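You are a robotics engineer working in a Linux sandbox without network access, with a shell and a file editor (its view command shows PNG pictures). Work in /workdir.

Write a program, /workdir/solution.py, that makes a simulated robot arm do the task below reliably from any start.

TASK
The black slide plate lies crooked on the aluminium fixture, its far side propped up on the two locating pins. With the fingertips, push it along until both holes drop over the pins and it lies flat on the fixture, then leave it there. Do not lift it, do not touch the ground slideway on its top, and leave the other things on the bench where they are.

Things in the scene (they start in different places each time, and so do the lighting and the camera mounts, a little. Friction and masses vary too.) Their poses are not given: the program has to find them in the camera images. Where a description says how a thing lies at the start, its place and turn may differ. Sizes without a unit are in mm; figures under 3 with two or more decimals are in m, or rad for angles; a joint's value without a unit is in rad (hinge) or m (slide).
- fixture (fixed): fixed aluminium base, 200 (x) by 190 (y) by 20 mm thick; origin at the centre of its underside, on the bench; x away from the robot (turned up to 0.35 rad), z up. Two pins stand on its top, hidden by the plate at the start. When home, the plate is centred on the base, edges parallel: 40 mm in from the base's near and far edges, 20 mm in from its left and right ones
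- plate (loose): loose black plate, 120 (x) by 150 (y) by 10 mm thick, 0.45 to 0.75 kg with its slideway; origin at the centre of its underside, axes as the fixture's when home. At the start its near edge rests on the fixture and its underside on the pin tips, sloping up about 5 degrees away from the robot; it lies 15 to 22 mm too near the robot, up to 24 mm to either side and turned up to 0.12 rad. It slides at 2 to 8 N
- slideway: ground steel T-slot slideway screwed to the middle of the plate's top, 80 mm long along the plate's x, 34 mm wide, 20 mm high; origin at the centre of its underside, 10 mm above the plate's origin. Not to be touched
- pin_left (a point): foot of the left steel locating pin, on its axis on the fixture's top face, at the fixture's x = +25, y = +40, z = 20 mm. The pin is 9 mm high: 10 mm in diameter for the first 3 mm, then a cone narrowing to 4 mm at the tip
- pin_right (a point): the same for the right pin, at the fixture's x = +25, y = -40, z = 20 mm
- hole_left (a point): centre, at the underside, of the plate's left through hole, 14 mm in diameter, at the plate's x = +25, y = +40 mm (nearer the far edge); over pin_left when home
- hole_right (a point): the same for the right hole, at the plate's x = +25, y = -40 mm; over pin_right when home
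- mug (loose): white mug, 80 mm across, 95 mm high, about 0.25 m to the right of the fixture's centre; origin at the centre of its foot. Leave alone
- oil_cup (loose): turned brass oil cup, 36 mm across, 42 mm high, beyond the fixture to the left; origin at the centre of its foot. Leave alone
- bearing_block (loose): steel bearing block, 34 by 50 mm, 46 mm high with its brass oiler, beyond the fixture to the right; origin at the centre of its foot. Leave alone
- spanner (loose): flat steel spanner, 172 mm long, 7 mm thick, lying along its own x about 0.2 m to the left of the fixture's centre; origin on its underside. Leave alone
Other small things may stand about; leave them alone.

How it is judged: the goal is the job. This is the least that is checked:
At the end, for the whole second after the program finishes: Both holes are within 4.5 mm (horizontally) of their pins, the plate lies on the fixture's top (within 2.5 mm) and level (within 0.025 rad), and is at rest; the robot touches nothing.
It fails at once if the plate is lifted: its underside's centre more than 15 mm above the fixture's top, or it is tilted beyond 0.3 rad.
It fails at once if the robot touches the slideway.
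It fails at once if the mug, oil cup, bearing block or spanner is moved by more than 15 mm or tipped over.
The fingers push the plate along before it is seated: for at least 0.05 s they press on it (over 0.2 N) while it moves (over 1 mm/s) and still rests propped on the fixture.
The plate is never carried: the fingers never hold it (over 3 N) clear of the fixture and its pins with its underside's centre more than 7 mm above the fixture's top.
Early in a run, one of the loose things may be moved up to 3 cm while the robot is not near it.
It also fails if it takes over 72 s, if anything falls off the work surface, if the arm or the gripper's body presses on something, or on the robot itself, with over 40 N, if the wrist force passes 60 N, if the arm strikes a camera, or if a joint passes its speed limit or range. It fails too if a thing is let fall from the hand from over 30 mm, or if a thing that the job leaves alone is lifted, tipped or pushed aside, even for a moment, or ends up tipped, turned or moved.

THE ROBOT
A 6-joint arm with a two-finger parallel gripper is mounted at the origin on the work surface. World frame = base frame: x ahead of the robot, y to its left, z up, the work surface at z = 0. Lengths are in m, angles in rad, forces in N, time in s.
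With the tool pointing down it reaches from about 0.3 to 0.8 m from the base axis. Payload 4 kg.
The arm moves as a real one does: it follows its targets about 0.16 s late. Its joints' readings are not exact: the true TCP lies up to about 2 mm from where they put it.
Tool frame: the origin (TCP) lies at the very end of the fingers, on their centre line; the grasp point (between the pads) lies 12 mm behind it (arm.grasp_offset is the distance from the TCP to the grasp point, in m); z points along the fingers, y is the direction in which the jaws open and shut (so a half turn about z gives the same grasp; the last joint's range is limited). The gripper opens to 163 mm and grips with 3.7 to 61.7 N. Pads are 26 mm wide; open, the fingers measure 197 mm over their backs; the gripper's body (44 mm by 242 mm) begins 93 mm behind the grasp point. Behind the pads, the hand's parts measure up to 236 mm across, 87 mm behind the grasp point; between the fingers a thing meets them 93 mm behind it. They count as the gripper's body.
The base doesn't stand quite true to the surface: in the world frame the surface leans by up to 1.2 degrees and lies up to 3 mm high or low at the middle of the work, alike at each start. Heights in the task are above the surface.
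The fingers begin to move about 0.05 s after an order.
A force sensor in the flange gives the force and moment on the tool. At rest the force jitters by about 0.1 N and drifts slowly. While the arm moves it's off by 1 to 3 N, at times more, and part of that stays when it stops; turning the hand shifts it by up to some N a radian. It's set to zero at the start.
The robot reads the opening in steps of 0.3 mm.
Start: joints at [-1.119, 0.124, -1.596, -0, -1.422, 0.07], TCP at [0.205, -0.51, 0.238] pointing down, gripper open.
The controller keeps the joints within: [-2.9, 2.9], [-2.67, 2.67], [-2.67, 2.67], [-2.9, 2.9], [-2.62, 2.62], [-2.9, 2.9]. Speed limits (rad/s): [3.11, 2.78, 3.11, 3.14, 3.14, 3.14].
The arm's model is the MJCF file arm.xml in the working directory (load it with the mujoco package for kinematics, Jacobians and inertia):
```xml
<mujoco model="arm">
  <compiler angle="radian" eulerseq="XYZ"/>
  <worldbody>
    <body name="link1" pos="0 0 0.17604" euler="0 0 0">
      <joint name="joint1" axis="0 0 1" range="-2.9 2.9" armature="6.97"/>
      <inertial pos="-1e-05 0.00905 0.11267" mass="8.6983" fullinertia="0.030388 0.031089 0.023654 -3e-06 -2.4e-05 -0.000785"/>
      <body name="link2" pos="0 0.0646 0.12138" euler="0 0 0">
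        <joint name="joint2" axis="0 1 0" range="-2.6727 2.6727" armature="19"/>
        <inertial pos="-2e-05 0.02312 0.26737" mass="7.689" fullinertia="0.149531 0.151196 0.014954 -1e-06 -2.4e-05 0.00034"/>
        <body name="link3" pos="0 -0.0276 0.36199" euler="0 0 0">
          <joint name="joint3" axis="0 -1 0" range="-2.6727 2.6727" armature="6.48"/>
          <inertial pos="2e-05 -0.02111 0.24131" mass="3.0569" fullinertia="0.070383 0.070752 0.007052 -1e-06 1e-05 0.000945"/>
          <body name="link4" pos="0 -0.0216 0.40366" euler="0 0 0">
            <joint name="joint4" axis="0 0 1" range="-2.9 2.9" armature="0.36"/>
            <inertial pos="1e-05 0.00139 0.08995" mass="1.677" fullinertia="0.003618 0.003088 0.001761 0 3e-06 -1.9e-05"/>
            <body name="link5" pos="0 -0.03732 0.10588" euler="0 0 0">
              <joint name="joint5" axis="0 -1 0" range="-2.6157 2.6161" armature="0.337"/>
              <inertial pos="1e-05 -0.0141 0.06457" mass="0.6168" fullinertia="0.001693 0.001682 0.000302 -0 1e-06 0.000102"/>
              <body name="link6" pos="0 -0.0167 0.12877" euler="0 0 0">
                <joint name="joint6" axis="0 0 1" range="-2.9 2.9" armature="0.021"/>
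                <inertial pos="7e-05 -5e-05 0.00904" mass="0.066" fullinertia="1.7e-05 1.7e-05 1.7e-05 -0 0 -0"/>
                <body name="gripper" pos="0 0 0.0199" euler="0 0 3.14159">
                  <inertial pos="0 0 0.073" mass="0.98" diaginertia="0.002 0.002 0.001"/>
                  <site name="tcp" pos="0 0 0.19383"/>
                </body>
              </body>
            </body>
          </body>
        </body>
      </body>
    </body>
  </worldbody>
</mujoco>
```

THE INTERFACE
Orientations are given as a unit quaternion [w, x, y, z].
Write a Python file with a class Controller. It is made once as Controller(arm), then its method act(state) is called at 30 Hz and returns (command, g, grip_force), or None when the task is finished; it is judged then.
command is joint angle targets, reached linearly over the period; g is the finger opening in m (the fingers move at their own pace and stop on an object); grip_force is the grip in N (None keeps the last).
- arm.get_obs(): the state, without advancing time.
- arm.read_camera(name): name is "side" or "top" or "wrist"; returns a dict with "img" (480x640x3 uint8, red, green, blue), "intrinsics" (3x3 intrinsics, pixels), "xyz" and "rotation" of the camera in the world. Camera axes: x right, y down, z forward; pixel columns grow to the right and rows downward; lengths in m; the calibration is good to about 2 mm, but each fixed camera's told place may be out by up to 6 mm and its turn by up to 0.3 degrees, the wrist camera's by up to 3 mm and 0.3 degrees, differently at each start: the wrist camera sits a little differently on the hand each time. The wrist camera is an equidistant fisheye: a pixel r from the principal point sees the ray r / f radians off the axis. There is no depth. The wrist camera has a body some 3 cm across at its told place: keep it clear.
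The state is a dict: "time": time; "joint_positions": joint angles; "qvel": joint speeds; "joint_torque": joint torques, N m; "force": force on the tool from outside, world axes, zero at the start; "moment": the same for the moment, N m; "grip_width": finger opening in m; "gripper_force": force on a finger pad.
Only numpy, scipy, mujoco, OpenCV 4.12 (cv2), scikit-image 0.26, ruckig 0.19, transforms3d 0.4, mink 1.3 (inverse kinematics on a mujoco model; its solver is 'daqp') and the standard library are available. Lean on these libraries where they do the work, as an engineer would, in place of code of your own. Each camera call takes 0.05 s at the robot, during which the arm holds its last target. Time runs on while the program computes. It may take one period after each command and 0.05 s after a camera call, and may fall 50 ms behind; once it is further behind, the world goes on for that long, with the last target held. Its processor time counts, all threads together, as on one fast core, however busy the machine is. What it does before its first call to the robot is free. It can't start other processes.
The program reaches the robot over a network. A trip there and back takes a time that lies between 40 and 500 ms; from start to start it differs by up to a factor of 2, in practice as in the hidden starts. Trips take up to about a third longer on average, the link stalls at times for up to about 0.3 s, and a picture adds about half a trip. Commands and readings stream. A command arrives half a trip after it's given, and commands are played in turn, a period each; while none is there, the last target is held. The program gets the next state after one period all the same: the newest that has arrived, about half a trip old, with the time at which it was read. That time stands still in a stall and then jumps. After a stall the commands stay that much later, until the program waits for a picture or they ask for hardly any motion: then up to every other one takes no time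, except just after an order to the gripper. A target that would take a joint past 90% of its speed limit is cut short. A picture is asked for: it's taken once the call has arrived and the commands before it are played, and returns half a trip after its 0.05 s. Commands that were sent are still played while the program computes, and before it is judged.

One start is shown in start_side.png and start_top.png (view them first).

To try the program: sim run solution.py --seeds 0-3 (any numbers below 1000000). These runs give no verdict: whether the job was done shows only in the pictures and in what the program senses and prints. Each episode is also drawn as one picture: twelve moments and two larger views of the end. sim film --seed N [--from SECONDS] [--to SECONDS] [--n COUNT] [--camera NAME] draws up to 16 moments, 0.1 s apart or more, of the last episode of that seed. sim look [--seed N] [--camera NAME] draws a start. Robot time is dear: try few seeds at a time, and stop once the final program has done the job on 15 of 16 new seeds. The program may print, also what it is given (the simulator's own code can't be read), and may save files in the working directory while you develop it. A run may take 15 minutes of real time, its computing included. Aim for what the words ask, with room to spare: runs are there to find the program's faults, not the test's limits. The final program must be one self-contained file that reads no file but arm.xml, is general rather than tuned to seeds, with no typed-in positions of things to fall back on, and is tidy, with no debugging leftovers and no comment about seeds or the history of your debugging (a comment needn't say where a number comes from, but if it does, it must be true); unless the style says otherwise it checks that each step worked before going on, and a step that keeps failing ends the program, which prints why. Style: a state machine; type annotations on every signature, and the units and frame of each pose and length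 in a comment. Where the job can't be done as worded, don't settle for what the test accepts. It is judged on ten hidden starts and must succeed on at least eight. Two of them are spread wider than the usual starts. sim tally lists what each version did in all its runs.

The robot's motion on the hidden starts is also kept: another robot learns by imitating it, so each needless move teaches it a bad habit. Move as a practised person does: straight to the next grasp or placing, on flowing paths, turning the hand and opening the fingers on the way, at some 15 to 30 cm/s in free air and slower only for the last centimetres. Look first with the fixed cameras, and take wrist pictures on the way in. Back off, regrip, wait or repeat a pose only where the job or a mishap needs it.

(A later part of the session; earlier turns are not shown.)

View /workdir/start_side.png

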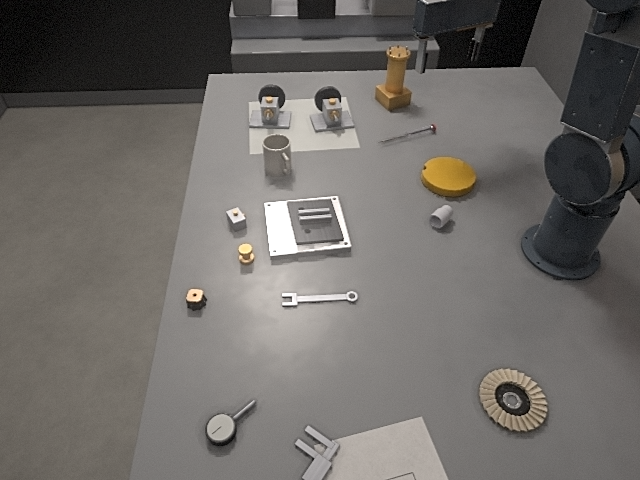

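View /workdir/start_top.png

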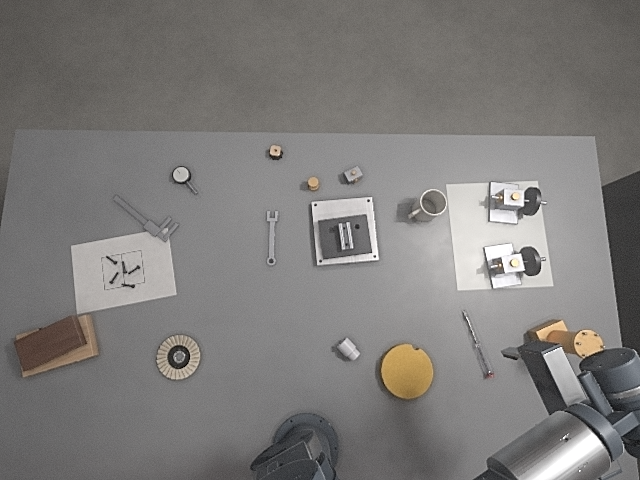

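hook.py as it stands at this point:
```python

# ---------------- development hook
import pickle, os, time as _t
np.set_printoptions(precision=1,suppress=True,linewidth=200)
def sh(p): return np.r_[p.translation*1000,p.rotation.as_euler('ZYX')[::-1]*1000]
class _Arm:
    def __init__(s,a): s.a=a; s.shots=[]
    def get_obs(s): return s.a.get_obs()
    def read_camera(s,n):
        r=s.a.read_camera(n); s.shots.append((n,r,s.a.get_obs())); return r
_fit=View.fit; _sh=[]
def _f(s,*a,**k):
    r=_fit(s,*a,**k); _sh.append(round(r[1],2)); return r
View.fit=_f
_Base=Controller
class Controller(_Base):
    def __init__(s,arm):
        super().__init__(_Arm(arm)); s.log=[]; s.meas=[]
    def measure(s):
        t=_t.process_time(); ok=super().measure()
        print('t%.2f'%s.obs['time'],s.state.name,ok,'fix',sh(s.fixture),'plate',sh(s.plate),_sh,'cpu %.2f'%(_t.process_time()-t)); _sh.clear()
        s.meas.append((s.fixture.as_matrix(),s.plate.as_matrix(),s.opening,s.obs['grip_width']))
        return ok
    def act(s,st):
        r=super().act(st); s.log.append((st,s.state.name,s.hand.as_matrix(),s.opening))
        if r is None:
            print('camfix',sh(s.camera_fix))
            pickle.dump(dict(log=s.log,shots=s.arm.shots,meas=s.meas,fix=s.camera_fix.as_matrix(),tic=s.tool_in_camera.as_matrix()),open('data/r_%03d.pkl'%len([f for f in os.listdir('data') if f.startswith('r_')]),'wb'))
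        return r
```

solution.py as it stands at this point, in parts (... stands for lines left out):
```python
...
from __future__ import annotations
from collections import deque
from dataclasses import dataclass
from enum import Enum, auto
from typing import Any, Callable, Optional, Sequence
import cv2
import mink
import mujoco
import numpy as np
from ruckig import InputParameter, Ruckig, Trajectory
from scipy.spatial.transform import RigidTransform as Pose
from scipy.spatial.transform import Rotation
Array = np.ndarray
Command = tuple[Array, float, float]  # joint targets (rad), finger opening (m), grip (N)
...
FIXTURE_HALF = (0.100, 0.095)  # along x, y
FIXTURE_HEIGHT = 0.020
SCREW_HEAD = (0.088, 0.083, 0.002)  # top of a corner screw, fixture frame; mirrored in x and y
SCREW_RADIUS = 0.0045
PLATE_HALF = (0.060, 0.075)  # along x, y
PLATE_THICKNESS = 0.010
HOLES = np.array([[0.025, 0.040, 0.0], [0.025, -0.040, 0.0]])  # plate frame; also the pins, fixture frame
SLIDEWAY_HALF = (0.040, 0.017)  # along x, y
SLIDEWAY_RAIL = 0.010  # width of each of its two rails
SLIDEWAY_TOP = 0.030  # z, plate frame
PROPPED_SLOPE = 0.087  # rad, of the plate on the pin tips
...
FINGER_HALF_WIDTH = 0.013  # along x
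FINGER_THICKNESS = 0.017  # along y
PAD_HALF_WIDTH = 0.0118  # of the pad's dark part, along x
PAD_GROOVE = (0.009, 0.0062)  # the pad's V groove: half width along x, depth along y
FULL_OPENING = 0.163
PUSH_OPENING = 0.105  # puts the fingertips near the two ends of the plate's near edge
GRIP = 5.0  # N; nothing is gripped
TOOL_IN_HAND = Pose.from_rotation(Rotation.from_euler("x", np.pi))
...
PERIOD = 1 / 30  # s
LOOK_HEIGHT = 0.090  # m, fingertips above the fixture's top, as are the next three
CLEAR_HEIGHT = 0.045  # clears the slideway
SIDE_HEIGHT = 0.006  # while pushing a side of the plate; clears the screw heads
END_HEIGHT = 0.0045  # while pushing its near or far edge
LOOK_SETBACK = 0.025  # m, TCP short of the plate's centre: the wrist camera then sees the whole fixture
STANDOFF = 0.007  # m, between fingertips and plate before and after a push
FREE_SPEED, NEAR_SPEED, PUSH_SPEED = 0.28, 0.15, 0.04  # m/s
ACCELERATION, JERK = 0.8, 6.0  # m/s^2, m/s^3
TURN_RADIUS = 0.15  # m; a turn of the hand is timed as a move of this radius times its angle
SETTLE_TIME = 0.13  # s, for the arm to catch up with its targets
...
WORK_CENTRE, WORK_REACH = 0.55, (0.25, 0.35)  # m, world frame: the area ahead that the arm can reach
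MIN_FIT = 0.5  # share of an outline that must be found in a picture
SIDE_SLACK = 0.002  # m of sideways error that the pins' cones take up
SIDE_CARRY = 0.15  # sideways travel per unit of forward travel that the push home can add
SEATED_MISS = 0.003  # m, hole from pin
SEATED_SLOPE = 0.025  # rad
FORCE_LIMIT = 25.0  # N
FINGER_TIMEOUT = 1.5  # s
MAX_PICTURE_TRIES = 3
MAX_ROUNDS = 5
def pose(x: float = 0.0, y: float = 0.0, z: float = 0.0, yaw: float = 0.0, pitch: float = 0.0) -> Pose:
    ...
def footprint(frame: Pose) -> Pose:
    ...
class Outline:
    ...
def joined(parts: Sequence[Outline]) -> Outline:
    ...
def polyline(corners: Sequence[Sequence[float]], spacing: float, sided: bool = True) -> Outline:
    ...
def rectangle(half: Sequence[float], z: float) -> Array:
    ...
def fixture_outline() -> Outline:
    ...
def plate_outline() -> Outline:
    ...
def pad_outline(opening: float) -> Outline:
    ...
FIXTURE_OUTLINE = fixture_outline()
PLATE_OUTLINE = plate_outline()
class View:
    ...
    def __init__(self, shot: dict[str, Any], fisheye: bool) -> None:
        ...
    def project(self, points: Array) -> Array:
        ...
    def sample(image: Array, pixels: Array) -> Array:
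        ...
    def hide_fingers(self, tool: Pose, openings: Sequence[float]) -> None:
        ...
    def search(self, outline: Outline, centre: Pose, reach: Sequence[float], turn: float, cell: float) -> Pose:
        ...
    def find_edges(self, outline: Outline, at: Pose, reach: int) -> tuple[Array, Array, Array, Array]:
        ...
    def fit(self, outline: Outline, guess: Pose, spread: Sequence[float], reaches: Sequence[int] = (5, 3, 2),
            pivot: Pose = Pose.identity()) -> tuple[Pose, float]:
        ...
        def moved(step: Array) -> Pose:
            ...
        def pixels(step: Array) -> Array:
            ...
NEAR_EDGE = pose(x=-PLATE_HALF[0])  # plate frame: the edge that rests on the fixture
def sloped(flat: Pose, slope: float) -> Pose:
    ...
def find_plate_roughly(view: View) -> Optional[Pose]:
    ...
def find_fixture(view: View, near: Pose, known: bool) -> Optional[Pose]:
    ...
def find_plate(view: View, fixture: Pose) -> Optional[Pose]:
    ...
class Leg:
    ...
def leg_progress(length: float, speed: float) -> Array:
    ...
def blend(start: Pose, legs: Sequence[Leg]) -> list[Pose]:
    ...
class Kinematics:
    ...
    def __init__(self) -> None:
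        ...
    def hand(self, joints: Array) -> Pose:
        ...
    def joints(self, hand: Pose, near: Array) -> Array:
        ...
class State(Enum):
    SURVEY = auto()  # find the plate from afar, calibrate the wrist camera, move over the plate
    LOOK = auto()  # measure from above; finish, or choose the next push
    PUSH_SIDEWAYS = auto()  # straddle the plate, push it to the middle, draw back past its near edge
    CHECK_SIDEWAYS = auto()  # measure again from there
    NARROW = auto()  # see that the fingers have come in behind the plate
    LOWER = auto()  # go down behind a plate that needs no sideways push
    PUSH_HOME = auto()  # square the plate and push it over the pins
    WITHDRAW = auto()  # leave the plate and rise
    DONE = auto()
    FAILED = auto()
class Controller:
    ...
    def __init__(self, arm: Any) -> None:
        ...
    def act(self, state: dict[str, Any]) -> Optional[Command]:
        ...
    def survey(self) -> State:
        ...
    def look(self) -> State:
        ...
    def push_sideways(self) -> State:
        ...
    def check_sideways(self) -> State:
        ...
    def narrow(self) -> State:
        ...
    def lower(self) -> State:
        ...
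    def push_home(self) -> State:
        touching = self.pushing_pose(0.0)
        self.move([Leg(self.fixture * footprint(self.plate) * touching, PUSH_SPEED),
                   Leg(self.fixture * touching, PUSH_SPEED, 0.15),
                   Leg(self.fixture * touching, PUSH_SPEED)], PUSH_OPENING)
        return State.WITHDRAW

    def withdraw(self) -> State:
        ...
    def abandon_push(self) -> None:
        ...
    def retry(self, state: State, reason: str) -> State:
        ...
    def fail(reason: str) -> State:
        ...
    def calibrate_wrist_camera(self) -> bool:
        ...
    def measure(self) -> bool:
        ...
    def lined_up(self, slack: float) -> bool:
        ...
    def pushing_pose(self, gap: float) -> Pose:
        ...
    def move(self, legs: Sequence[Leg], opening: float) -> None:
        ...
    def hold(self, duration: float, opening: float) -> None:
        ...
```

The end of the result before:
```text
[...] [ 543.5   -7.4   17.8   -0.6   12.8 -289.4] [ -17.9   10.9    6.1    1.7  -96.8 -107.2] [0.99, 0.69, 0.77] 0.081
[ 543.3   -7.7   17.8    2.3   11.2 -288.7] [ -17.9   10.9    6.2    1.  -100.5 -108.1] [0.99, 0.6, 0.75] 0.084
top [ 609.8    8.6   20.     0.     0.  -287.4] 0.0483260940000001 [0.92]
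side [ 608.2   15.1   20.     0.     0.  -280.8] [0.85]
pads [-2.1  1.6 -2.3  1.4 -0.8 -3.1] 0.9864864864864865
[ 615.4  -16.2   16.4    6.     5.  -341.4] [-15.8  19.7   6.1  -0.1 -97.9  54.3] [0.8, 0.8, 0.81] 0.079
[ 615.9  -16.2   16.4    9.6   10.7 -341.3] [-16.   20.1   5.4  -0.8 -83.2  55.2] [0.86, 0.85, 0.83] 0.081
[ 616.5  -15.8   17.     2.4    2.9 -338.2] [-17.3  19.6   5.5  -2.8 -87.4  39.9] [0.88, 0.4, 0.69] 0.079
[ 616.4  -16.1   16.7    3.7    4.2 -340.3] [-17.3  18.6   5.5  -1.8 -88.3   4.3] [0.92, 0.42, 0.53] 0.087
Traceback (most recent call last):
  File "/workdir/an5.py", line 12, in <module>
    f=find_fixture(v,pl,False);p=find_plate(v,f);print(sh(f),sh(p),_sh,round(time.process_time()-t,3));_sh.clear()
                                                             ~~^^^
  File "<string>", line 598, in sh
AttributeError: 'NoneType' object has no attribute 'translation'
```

```bash
cd /workdir; python - <<'E'
s=open('solution.py').read()
s=s.replace('''                   Leg(self.fixture * touching, PUSH_SPEED, 0.15),
                   Leg(self.fixture * touching, PUSH_SPEED)], PUSH_OPENING)
''','''                   Leg(self.fixture * touching, PUSH_SPEED, 0.15)], PUSH_OPENING)
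        self.hold(SETTLE_TIME, PUSH_OPENING)
''')
open('solution.py','w').write(s)
E
cat solution.py hook.py > dev.py; sim run dev.py --seeds 0-2
```

```text
seed 0: ran (23.02 s, 0.23 s of it while the program computed)
  peaks (forces smoothed over 0.04 s; joint_speed as a share of its limit): {'wrist_N': 49.99, 'joint_speed': 0.19}
  printed:
    t3.23 LOOK True fix [ 616.   -15.7   16.3    0.2   15.5 -342.2] plate [-16.1  19.9   6.4  -1.1 -97.8  55.3] [0.92, 0.99, 0.89, 0.67, 0.74] cpu 0.15
    t6.34 CHECK_SIDEWAYS True fix [ 616.5  -15.9   16.     0.6   16.3 -342.1] plate [-20.1  -0.5   6.3  -1.4 -94.8   0.6] [0.64, 0.46, 0.96] cpu 0.09
    A push met over 25 N; withdrawing to look again.
    t8.36 LOOK True fix [ 616.1  -15.9   16.     0.9   16.6 -341.8] plate [-16.1  15.7   6.3  -0.1 -94.4 -73.9] [0.9, 0.94, 0.94] cpu 0.08
    t11.64 CHECK_SIDEWAYS True fix [ 616.4  -15.8   16.     1.2   16.7 -341.8] plate [-17.7   0.1   6.6   0.4 -97.1 -90.3] [0.7, 0.4, 0.94] cpu 0.06
    A push met over 25 N; withdrawing to look again.
    t13.49 LOOK True fix [ 616.2  -16.    16.     1.7   16.9 -342.3] plate [-17.8   0.1   6.1   0.4 -91.3 -89.7] [0.98, 0.97, 0.97] cpu 0.08
    A push met over 25 N; withdrawing to look again.
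    t16.18 LOOK True fix [ 616.2  -16.    16.     2.4   16.8 -342.2] plate [-17.8   0.    6.3   0.2 -93.3 -90.4] [0.98, 0.98, 0.97] cpu 0.06
    A push met over 25 N; withdrawing to look again.
    t18.88 LOOK True fix [ 616.2  -16.    15.9    3.    16.9 -342.3] plate [-17.8   0.1   6.2  -0.3 -92.3 -90.7] [0.98, 0.98, 0.97] cpu 0.09
    A push met over 25 N; withdrawing to look again.
    t21.57 LOOK True fix [ 616.2  -16.    15.9    3.5   16.8 -342.3] plate [ -17.8    0.1    6.6   -0.5 -101.2  -89.5] [0.97, 0.97, 0.97] cpu 0.06
    Giving up: the plate is not seated after 5 rounds of pushing: holes within 21.7 mm of their pins, slope 0.101 rad.
    camfix [-1.6 -2.5  1.7  0.8  0.7  3.2]
seed 1: ran (8.23 s, 0.12 s of it while the program computed)
  peaks (forces smoothed over 0.04 s; joint_speed as a share of its limit): {'wrist_N': 2.95, 'joint_speed': 0.2}
  printed:
    t3.22 LOOK True fix [580.2  62.2  17.1   7.3  18.1 311. ] plate [ -19.6   -3.7    6.7   -3.4 -101.9  -21.9] [0.74, 0.99, 0.99, 0.9, 0.96] cpu 0.16
    t6.71 LOOK True fix [580.3  62.   16.9   7.9  18.7 310.8] plate [  1.6   0.4   1.7  -0.1 -21.3  -1.4] [1.0, 0.92, 0.86] cpu 0.10
    The plate is seated: holes within 1.7 mm of their pins, slope 0.021 rad.
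    camfix [ 1.2 -2.   1.1  0.8  0.6  2.4]
seed 2: ran (19.67 s, 0.07 s of it while the program computed)
  peaks (forces smoothed over 0.04 s; joint_speed as a share of its limit): {'wrist_N': 48.01, 'joint_speed': 0.2}
  printed:
    t3.12 LOOK True fix [ 542.9   -6.9   17.7   -7.4    7.  -287.4] plate [ -17.4   10.7    6.4    4.   -94.7 -111.5] [0.99, 1.0, 0.97, 0.65, 0.85] cpu 0.14
    t6.01 CHECK_SIDEWAYS True fix [ 543.8   -6.7   17.9   -7.7    8.1 -288.5] plate [ -19.7   -0.4    7.2   -5.1 -113.2 -126. ] [0.76, 0.34, 0.77] cpu 0.08
    A push met over 25 N; withdrawing to look again.
    t7.75 LOOK True fix [ 543.4   -7.3   17.9   -7.7    8.7 -288.3] plate [ -19.1    0.3    5.    -4.8  -77.4 -121.4] [0.99, 0.71, 0.65] cpu 0.06
    A push met over 25 N; withdrawing to look again.
    t10.38 LOOK True fix [ 543.5   -7.3   17.9   -7.4    9.2 -287.9] plate [ -19.2    0.2    5.1   -3.6  -78.1 -121.3] [0.99, 0.72, 0.68] cpu 0.09
    A push met over 25 N; withdrawing to look again.
    t12.98 LOOK True fix [ 543.5   -7.3   17.9   -7.3    9.6 -288.1] plate [ -19.1    0.3    4.9   -4.3  -75.  -120.7] [1.0, 0.69, 0.65] cpu 0.08
    A push met over 25 N; withdrawing to look again.
    t15.59 LOOK True fix [ 543.4   -7.3   17.9   -7.3    9.9 -288.3] plate [ -19.1    0.2    5.    -3.9  -77.  -120.9] [0.99, 0.69, 0.69] cpu 0.06
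    A push met over 25 N; withdrawing to look again.
    t18.19 LOOK True fix [ 543.5   -7.3   17.9   -7.2   10.1 -288.2] plate [ -19.1    0.3    4.8   -3.7  -74.4 -120.4] [0.99, 0.69, 0.65] cpu 0.07
    Giving up: the plate is not seated after 5 rounds of pushing: holes within 24.3 mm of their pins, slope 0.074 rad.
    camfix [-1.4 -2.6  0.1  1.  -0.3 -1.5]
seed 0 drawn, picture: /workdir/pics/film_9_0.png
seed 1 drawn, picture: /workdir/pics/film_9_1.png
seed 2 drawn, picture: /workdir/pics/film_9_2.png
3 run
```

```bash
cd /workdir; cat > tr.py <<'E'
import pickle,sys
exec(open('solution.py').read()+open('hook.py').read())
K=Kinematics()
o=pickle.load(open('data/r_%03d.pkl'%int(sys.argv[1]),'rb'));a,b=map(float,sys.argv[2:4]);n=int(sys.argv[4]) if len(sys.argv)>4 else 2
F=Pose.from_matrix(o['meas'][0][0]);print(sh(Pose.from_matrix(o['meas'][0][1])))
f0=None
for st,name,h,g in o['log'][::n]:
    if a<=st['time']<=b:
        if f0 is None:f0=st['force'];m0=st['moment']
        print('%.2f'%st['time'],name[:8],sh(F.inv()*Pose.from_matrix(h))[[0,1,2,5]],sh(F.inv()*K.hand(st['joint_positions']))[[0,1,2,5]],'F',F.rotation.inv().apply(st['force']-f0),'M',10*F.rotation.inv().apply(st['moment']-m0),round(st['grip_width']*1000),round(st['gripper_force'],1))
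E
for i in 0 1 2; do python tr.py $i 0 0; done; python tr.py 2 3.3 8.2;python tr.py 0 3.3 6.2;  sim film --seed 0 --from 6.2 --to 7.7 --n 12 --camera wrist
```

```text
[ -19.6   -3.7    6.7   -3.4 -101.9  -21.9]
0.00 LOOK [ -536.4  -428.2   214.  -1499.9] [ -536.5  -428.2   214.  -1500. ] F [0. 0. 0.] M [0. 0. 0.] 163 0.0
[ -17.4   10.7    6.4    4.   -94.7 -111.5]
0.00 LOOK [-183.3 -579.8  214.4 -901.6] [-183.3 -579.8  214.5 -901.6] F [0. 0. 0.] M [0. 0. 0.] 163 0.0
[-16.1  19.9   6.4  -1.1 -97.8  55.3]
0.00 LOOK [-225.  -603.5  218.  -846.8] [-225.  -603.6  218.  -846.8] F [0. 0. 0.] M [0. 0. 0.] 163 0.0
[-16.1  19.9   6.4  -1.1 -97.8  55.3]
3.51 CHECK_SI [-40.   19.5  92.3  54.8] [-40.6  18.6  94.   53.2] F [0. 0. 0.] M [0. 0. 0.] 163 0.0
3.58 CHECK_SI [-38.5  19.5  89.3  54.8] [-40.5  18.8  93.8  53.4] F [-0.1 -0.2  0.1] M [ 0.   0.  -0.1] 163 0.0
3.64 CHECK_SI [-35.6  19.5  83.5  54.9] [-40.4  19.   93.5  53.9] F [-0.  -0.5 -0.2] M [-0.2 -0.1 -0.2] 163 0.0
3.71 CHECK_SI [-31.5  19.6  75.5  55. ] [-40.   19.2  92.8  54.4] F [ 0.  -0.5  0.1] M [-0.   0.  -0.2] 163 0.0
3.77 CHECK_SI [-27.1  19.7  66.9  55.1] [-38.8  19.8  91.1  55.7] F [ 0.2 -0.6  1. ] M [-0.3 -0.2 -0.2] 163 0.0
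3.84 CHECK_SI [-22.9  19.8  58.4  55.2] [-36.6  20.8  87.2  57.9] F [0.2 0.  1.2] M [-0.   0.  -0.2] 163 0.0
3.91 CHECK_SI [-19.3  19.9  50.4  55.2] [-33.3  21.5  80.8  59.8] F [0.8 0.6 0.2] M [ 0.1 -0.2 -0.1] 163 0.0
3.98 CHECK_SI [-17.   19.9  42.5  55.3] [-29.8  21.5  72.4  59.6] F [ 0.3 -0.1  0.4] M [ 0.4 -0.3 -0.2] 163 0.0
4.04 CHECK_SI [-16.2  19.9  34.1  55.3] [-26.2  21.1  63.4  58.5] F [0.3 0.  1. ] M [ 0.3 -0.4 -0.1] 163 0.0
4.11 CHECK_SI [-16.1  19.9  25.5  55.3] [-22.6  20.5  54.6  57.4] F [ 1.2 -0.1  0.8] M [-0.  -0.5 -0.1] 163 0.0
4.17 CHECK_SI [-16.1  19.9  17.1  55.3] [-19.4  20.2  46.3  56.3] F [ 0.9 -0.8  0.5] M [ 0.1 -0.5 -0.2] 163 0.0
4.24 CHECK_SI [-16.1  19.9  10.5  55.3] [-17.4  20.   38.4  55.7] F [ 1.1 -0.6  1.2] M [ 0.  -0.7 -0.1] 163 0.0
4.31 CHECK_SI [-16.1  19.9   7.   55.3] [-15.5  20.4  31.4  55.4] F [ 0.6 -0.  -0.5] M [-0.1 -0.4 -0.1] 163 0.0
4.38 CHECK_SI [-16.1  19.6   6.   55.3] [-13.9  20.9  24.8  55.5] F [-0.1  0.6  0.7] M [ 0.1 -0.7 -0.1] 163 0.0
4.44 CHECK_SI [-16.   17.9   6.   55.3] [-14.1  20.9  17.8  55.6] F [ 1.  -0.2  0.3] M [-0.  -0.7 -0.1] 163 0.0
4.51 CHECK_SI [-16.   15.3   6.   55.3] [-15.3  20.3  11.7  55.5] F [ 0.7 -0.2 -0.4] M [-0.1 -0.4 -0.3] 163 0.0
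4.58 CHECK_SI [-16.   12.6   6.   55.3] [-16.2  19.7   7.9  55.8] F [ 0.2  0.4 -0.6] M [ 0.1 -0.1 -0.3] 163 0.0
4.64 CHECK_SI [-15.9  10.    6.   55.3] [-16.3  18.8   6.6  56.1] F [0.6 0.1 0.4] M [ 0.2 -0.4 -0.1] 163 0.0
4.71 CHECK_SI [-15.9   7.4   6.   55.3] [-16.1  16.9   5.8  56.1] F [ 0.5 -0.   0.9] M [ 0.2 -0.5 -0.3] 163 0.0
4.78 CHECK_SI [-15.9   4.7   6.   55.3] [-16.1  14.5   5.1  55.7] F [ 0.3 -0.5  0.3] M [ 0.1 -0.5 -0. ] 163 0.0
4.84 CHECK_SI [-15.8   2.1   6.   55.3] [-16.2  11.9   5.   55.3] F [0.2 1.6 0.4] M [ 2.7 -0.2 -0.1] 163 0.6
4.91 CHECK_SI [-15.8  -0.5   6.   55.3] [-16.2   9.3   5.3  55.1] F [ 1.   1.2 -0.8] M [ 1.1 -0.4 -0.1] 163 0.5
4.97 CHECK_SI [-15.7  -3.2   6.   55.3] [-16.1   6.6   5.6  55. ] F [ 0.3  0.8 -1.2] M [ 1.4 -0.3 -0.3] 163 0.5
5.04 CHECK_SI [-15.7  -5.5   6.   55.3] [-15.9   4.    5.9  54.9] F [ 0.4  0.5 -0.6] M [ 1.2 -0.4 -0. ] 163 0.4
5.11 CHECK_SI [-15.7  -6.5   6.   55.3] [-15.8   1.5   6.   54.9] F [-0.3  0.6 -0.8] M [ 1.3 -0.2 -0.2] 163 0.5
5.17 CHECK_SI [-15.7  -6.5   6.   55.3] [-15.8  -1.1   6.   54.9] F [ 0.1 -0.1 -0.7] M [ 1.1 -0.  -0.2] 163 0.4
5.24 CHECK_SI [-15.8  -5.6   6.   55.3] [-15.8  -3.5   6.   54.6] F [ 0.5  0.6 -0.1] M [ 1.4 -0.  -0.2] 163 0.4
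5.31 CHECK_SI [-15.9  -3.2   6.   55.3] [-15.8  -5.2   6.   54.3] F [ 0.7  0.7 -1.1] M [ 1.2 -0.5 -0.1] 163 0.4
5.38 CHECK_SI [-17.   -1.    6.   55.3] [-15.8  -5.9   6.   54.2] F [ 0.1  1.2 -0.6] M [ 1.  -0.2 -0.1] 163 0.4
5.44 CHECK_SI [-20.5  -0.3   5.9  55.3] [-15.8  -6.    6.   54.2] F [-0.2  1.1 -0.1] M [ 1.  -0.2 -0.1] 163 0.3
5.51 CHECK_SI [-27.2  -0.6   5.8  55.3] [-15.9  -5.9   6.   52.9] F [ 0.5 -0.2  0.3] M [-0.2 -0.5 -0.1] 163 0.0
5.58 CHECK_SI [-36.3  -1.1   5.6  55.3] [-16.2  -4.8   6.   51.6] F [0.6 0.  0.2] M [-0.1 -0.5 -0.1] 163 0.0
5.64 CHECK_SI [-46.2  -1.7   5.4  55.3] [-17.6  -2.9   5.9  51.8] F [0.8 0.  0.2] M [ 0.  -1.1 -0.2] 163 0.0
5.71 CHECK_SI [-56.   -2.2   5.3  55.3] [-22.2  -1.8   5.3  52.5] F [ 2.5 -0.5  0.9] M [ 0.3 -1.4 -0.1] 163 0.0
5.78 CHECK_SI [-65.8  -2.8   5.1  55.3] [-30.2  -1.7   4.7  53.3] F [ 1.3 -0.5  0.5] M [ 0.3 -0.6 -0.1] 163 0.0
5.84 CHECK_SI [-75.7  -3.3   4.9  55.3] [-39.6  -2.1   4.6  53.8] F [ 1.9 -0.3 -0.2] M [ 0.1 -0.7 -0.3] 163 0.0
5.91 CHECK_SI [-84.8  -3.8   4.7  55.3] [-49.2  -2.6   4.9  54.1] F [ 1.1 -0.3  0.6] M [-0.1 -0.5 -0. ] 163 0.0
5.97 CHECK_SI [-91.5  -4.2   4.6  55.3] [-58.8  -3.1   5.2  54.4] F [ 1.1 -0.2  1.2] M [ 0.  -0.4  0. ] 163 0.0
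6.04 CHECK_SI [-95.   -4.4   4.5  55.3] [-68.4  -3.6   5.3  54.4] F [ 1.3 -0.1  0.9] M [-0.1 -0.5 -0.2] 163 0.0
6.11 CHECK_SI [-95.9  -4.4   4.5  55.3] [-77.8  -4.1   5.2  54.7] F [0.4 0.2 0.7] M [ 0.  -0.2 -0.1] 163 0.0
6.17 CHECK_SI [-95.9  -4.4   4.5  55.3] [-85.9  -4.7   5.2  55.2] F [-0.2 -0.4  1.3] M [ 0.   0.1 -0.2] 163 0.0
6.24 CHECK_SI [-95.9  -4.4   4.5  55.3] [-91.5  -5.    5.3  55.5] F [-0.8 -0.2  0.1] M [-0.1  0.1 -0.2] 163 0.0
6.31 CHECK_SI [-95.9  -4.4   4.5  55.3] [-94.1  -4.8   5.5  55.7] F [-0.3 -0.3  0.1] M [ 0.1  0.1 -0.1] 163 0.0
6.56 NARROW [-95.9  -4.4   4.5  55.3] [-94.7  -4.3   5.3  55.1] F [ 0.7 -0.8  0. ] M [-2.5 -0.7 -0.2] 143 1.0
6.62 WITHDRAW [-95.9  -4.4   4.5  55.1] [-95.1  -4.5   5.   54.6] F [-1.  -1.6  1.6] M [-3.8  1.4 -1. ] 131 0.7
6.69 WITHDRAW [-95.6  -4.1   4.5  50.1] [-95.4  -4.6   4.8  54.6] F [-0.3 -1.1  1.5] M [-3.4  1.1 -0.8] 117 0.7
6.76 WITHDRAW [-94.8  -3.1   4.4  36.2] [-95.6  -4.6   4.7  54.7] F [-0.4 -0.9  1. ] M [-2.1  1.2 -0.7] 108 0.6
6.83 WITHDRAW [-93.8  -1.9   4.4  19.8] [-95.6  -4.6   4.6  54.4] F [ 0.1 -0.6  1. ] M [-2.3  0.6 -0.5] 106 0.5
6.89 WITHDRAW [-92.9  -0.9   4.4   5.9] [-95.7  -4.4   4.6  49.7] F [ 0.7 -0.7  1.9] M [-1.8 -0.4 -0.2] 105 0.4
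6.96 WITHDRAW [-91.6  -0.5   4.3   0.9] [-96.1  -4.2   3.9  40.2] F [ 0.3 -0.6  0.7] M [-0.9 -0.8 -0.1] 105 0.2
7.03 WITHDRAW [-89.2  -0.5   4.3   0.6] [-95.3  -3.8   3.8  27.3] F [ -0.4 -10.2  11.6] M [-28.9   1.8  -1.1] 105 5.9
7.09 WITHDRAW [-86.5  -0.4   4.3   0.5] [-94.5  -3.3   3.8  15. ] F [-3.  -9.8 13.3] M [-29.7   5.4  -2.1] 105 6.5
7.16 WITHDRAW [-83.9  -0.3   4.3   0.4] [-93.9  -3.    3.7   7. ] F [-6.6 -9.3 17.3] M [-31.9  14.   -4.7] 106 8.2
7.22 LOOK [-93.6  -2.8   3.6   2.4] [-93.5  -2.8   3.6   2.4] F [-13.4  -9.6  22.4] M [-35.7  28.3  -9.1] 106 11.2
7.29 LOOK [-94.3  -2.8   3.7   2.4] [-93.2  -2.6   3.6   3.6] F [-23.5 -10.7  31.2] M [-17.9  48.    3.5] 106 16.1
7.36 LOOK [-96.4  -2.8   3.9   2.4] [-92.7  -2.2   3.6   8.6] F [-25.5 -11.4  37. ] M [-2.6 56.3 16. ] 105 18.7
7.42 LOOK [-98.9  -2.8   4.4   2.4] [-92.8  -2.1   3.6   7.8] F [-15.8  -3.8  21.6] M [ 4.6 33.2 11.5] 105 10.8
7.49 LOOK [-100.3   -2.8    6.4    2.4] [-92.5  -2.    3.6   3.1] F [ 0.2 -8.1 17.3] M [-28.8  -0.7  -0.7] 105 8.4
7.56 LOOK [-100.5   -2.8   11.2    2.4] [-92.7  -2.    3.8   2.9] F [ 6.2 -1.3  5.2] M [ -7.  -11.4   2.9] 105 2.7
7.62 LOOK [-100.5   -2.8   19.3    2.4] [-95.3  -2.3   3.9   2.5] F [ 1.1  0.6 -0.1] M [-0.1 -1.9  0.2] 105 0.3
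7.69 LOOK [-100.5   -2.8   30.5    2.4] [-98.4  -2.9   4.3   2.9] F [ 0.2  0.6 -0.1] M [ 0.2 -0.1 -0.3] 105 0.0
7.76 LOOK [-100.5   -2.8   43.7    2.4] [-100.3   -3.1    7.     3. ] F [ 0.3  0.7 -0.4] M [ 0.2 -0.5 -0.2] 105 0.0
7.83 LOOK [-100.5   -2.8   57.3    2.4] [-101.9   -3.6   12.6    2.9] F [ 0.6  0.7 -0.9] M [ 0.2 -0.4 -0.2] 105 0.0
7.89 LOOK [-100.5   -2.8   69.6    2.4] [-103.4   -4.2   20.7    2.8] F [ 0.7  1.  -0.4] M [-0.1 -0.2 -0.1] 105 0.0
7.96 LOOK [-100.5   -2.8   79.3    2.4] [-103.3   -4.1   32.3    2.9] F [-0.   0.2 -0.4] M [-0.2 -0.3 -0.2] 105 0.0
8.03 LOOK [-100.5   -2.8   85.8    2.4] [-102.4   -3.5   45.7    3. ] F [ 0.5  0.3 -1. ] M [ 0.1 -0.6 -0.2] 105 0.0
8.09 LOOK [-100.5   -2.8   89.     2.4] [-101.5   -2.9   59.2    3.1] F [0.1 0.8 1.1] M [ 0.1 -0.4 -0.2] 105 0.0
8.16 LOOK [-100.5   -2.8   89.8    2.4] [-100.8   -2.5   70.9    3.3] F [ 0.1 -0.3  0.6] M [ 0.  -0.7 -0.4] 105 0.0
[ -19.6   -3.7    6.7   -3.4 -101.9  -21.9]
3.48 PUSH_HOM [-47.3   4.9  91.4 -17.9] [-47.3   4.4  92.8 -19.2] F [0. 0. 0.] M [0. 0. 0.] 163 0.0
3.54 PUSH_HOM [-49.9   4.5  89.1 -18.1] [-47.    4.5  92.8 -18.9] F [-0.3  0.3 -0.7] M [-0.   0.1 -0. ] 161 0.0
3.61 PUSH_HOM [-55.1   3.9  84.5 -18.5] [-46.9   4.6  92.5 -18.6] F [-0.   0.5 -0.4] M [-0.1  0.2  0. ] 151 0.0
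3.67 PUSH_HOM [-62.    3.   78.4 -19. ] [-46.6   4.5  92.4 -18.2] F [-0.4  0.1 -0.3] M [-0.1  0.5 -0. ] 138 0.0
3.74 PUSH_HOM [-69.4   2.   71.8 -19.6] [-46.5   4.5  91.3 -17. ] F [1.1 0.2 0.5] M [-0.2 -0.4  0.1] 125 0.0
3.81 PUSH_HOM [-76.8   1.   65.2 -20.2] [-49.8   4.9  87.3 -15.1] F [0.6 0.3 0.3] M [ 0.1 -0.6  0. ] 113 0.0
3.88 PUSH_HOM [-84.2   0.1  58.7 -20.7] [-56.5   4.8  81.2 -14.1] F [ 0.3  1.  -0.7] M [ 0.  -0.1 -0. ] 107 0.0
3.94 PUSH_HOM [-91.1  -0.8  52.3 -21.3] [-64.8   3.8  74.4 -14.7] F [-0.9  0.  -2.1] M [-0.   0.2  0.1] 105 0.0
4.01 PUSH_HOM [-96.2  -1.5  45.9 -21.7] [-72.8   2.6  68.1 -15.4] F [-0.3  1.1 -1.1] M [-0.1 -0.1  0.1] 105 0.0
4.08 PUSH_HOM [-98.9  -1.9  39.  -21.9] [-80.1   1.5  61.9 -16.2] F [ 0.2  0.8 -0.5] M [ 0. -0.  0.] 105 0.0
4.14 PUSH_HOM [-99.6  -2.   31.1 -21.9] [-86.9   0.6  55.7 -16.9] F [0.5 0.7 0.6] M [-0.1 -0.1  0. ] 105 0.0
4.21 PUSH_HOM [-99.6  -2.   22.6 -21.9] [-92.6  -0.2  49.5 -18.1] F [-0.  -0.5 -0.3] M [-0.1  0.4 -0. ] 105 0.0
4.28 PUSH_HOM [-99.6  -2.   14.6 -21.9] [-96.2  -0.9  43.3 -19.3] F [ 0.2  0.1 -0.1] M [-0.2  0.2  0. ] 105 0.0
4.34 PUSH_HOM [-99.6  -2.    8.5 -21.9] [-97.4  -1.5  37.1 -20.2] F [-0.3 -0.1  0.6] M [-0.3  0.3  0.1] 105 0.0
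4.41 PUSH_HOM [-99.6  -2.    5.4 -21.9] [-97.5  -1.9  29.7 -20.7] F [-0.4  0.3  1.6] M [-0.1  0.2  0.1] 105 0.0
4.47 PUSH_HOM [-99.6  -2.    4.5 -21.9] [-98.   -2.   21.2 -21. ] F [ 0.1 -0.   0.3] M [-0.2 -0.2  0.1] 105 0.0
4.54 WITHDRAW [-99.6  -2.    4.5 -21.9] [-99.2  -1.9  13.  -21.3] F [0.6 0.  0. ] M [-0.1  0.1  0. ] 105 0.0
4.61 WITHDRAW [-98.8  -2.    4.5 -21.9] [-100.4   -1.7    7.2  -21.5] F [ 0.2 -0.1 -0.2] M [ 0.  -0.  -0.1] 105 0.0
4.67 WITHDRAW [-96.7  -2.    4.5 -21.9] [-100.8   -1.7    4.5  -21.6] F [-0.3 -0.3 -0.8] M [-0.1 -0.1  0. ] 105 0.0
4.74 WITHDRAW [-94.3  -2.1   4.5 -21.9] [-100.2   -1.8    4.1  -21.7] F [ 0.7 -0.1  0.2] M [ 0.  -0.2 -0.2] 105 0.0
4.81 WITHDRAW [-92.6  -2.1   4.5 -21.6] [-99.9  -1.9   4.1 -21.7] F [0.2 0.3 0.3] M [-0.3 -0.3 -0. ] 105 0.0
4.88 WITHDRAW [-90.6  -1.9   4.5 -19.7] [-99.7  -1.9   3.8 -21.7] F [-0.1  0.3  0.4] M [-0.   0.2  0. ] 105 0.0
4.94 WITHDRAW [-88.   -1.6   4.5 -16.8] [-97.9  -2.2   3.8 -21.7] F [ 0.  0. -0.] M [-0.3  0.1 -0.1] 105 0.0
5.01 WITHDRAW [-85.4  -1.3   4.5 -13.9] [-95.   -2.7   4.1 -22.1] F [-0.6  0.3  0.1] M [-0.1  0.1 -0.1] 105 0.0
5.08 WITHDRAW [-82.8  -1.1   4.5 -11. ] [-92.3  -3.2   4.2 -22.1] F [-5.5  2.1  0.9] M [ 3.2 10.2  1.5] 105 2.4
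5.14 WITHDRAW [-80.2  -0.8   4.5  -8. ] [-89.9  -3.4   4.2 -21.9] F [-2.3 -0.4  2.4] M [-0.6  4.6  0.1] 105 1.2
5.21 WITHDRAW [-77.6  -0.5   4.5  -5.1] [-87.6  -3.1   4.2 -19.7] F [-2.  -0.4  1.7] M [-1.4  4.  -0.2] 105 1.1
5.28 WITHDRAW [-75.   -0.2   4.5  -2.2] [-84.9  -2.6   4.3 -16.1] F [-1.7 -0.7  0.6] M [-1.5  3.9 -0.3] 105 1.0
5.34 WITHDRAW [-73.3  -0.    4.5  -0.3] [-82.2  -1.9   4.3 -12.3] F [-2.5 -0.6  0.3] M [-1.5  3.8 -0.2] 105 0.9
5.41 WITHDRAW [-73.    0.    4.5  -0. ] [-79.5  -1.3   4.3  -8.7] F [-2.2 -0.7 -0.3] M [-1.4  2.9 -0.5] 105 0.7
5.47 WITHDRAW [-73.    0.    4.5  -0. ] [-76.8  -0.8   4.4  -5.2] F [-0.6 -0.  -0.5] M [-0.3  0.3  0.1] 105 0.1
5.54 WITHDRAW [-73.    0.    4.5  -0. ] [-74.3  -0.4   4.4  -2.8] F [0.9 0.1 0.3] M [-0.2 -0.3  0.1] 105 0.0
5.61 LOOK [-73.2   0.    4.5  -0. ] [-73.1  -0.1   4.4  -1.3] F [-0.3  0.4 -0.2] M [-0.1 -0.2  0. ] 105 0.0
5.67 LOOK [-74.7   0.    4.5  -0. ] [-72.9   0.    4.3  -0.6] F [-0.2  0.4 -0.2] M [-0.1 -0.  -0. ] 105 0.0
5.74 LOOK [-77.1   0.    4.5  -0. ] [-73.    0.1   4.3  -0.3] F [-0.7  0.4 -0.2] M [-0.2 -0.   0. ] 105 0.0
5.81 LOOK [-79.2   0.    5.4  -0. ] [-73.    0.1   4.3  -0.2] F [-0.8  0.2 -0.1] M [-0.1  0.2 -0.1] 105 0.0
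5.88 LOOK [-80.    0.    8.6  -0. ] [-73.    0.1   4.5   0.2] F [-0.5 -0.  -0.1] M [-0.2 -0.2 -0.1] 105 0.0
5.94 LOOK [-80.   0.  15.  -0.] [-74.    0.2   4.8   0.8] F [-0.3  0.4 -0.1] M [-0.1 -0.4 -0. ] 105 0.0
6.01 LOOK [-80.    0.   24.7  -0. ] [-76.2   0.6   5.2   1.3] F [-0.3  0.3 -0.5] M [-0.1  0.1 -0.1] 105 0.0
6.08 LOOK [-80.    0.   37.1  -0. ] [-78.6   1.    6.8   1.6] F [ 0.  -0.4 -0.1] M [-0.2  0.2  0.1] 105 0.0
6.14 LOOK [-80.    0.   50.7  -0. ] [-80.3   1.3  11.1   1.8] F [ 0.5  0.6 -0.6] M [-0.1 -0.2 -0.1] 105 0.0
picture: /workdir/pics/part_1_0.png
```

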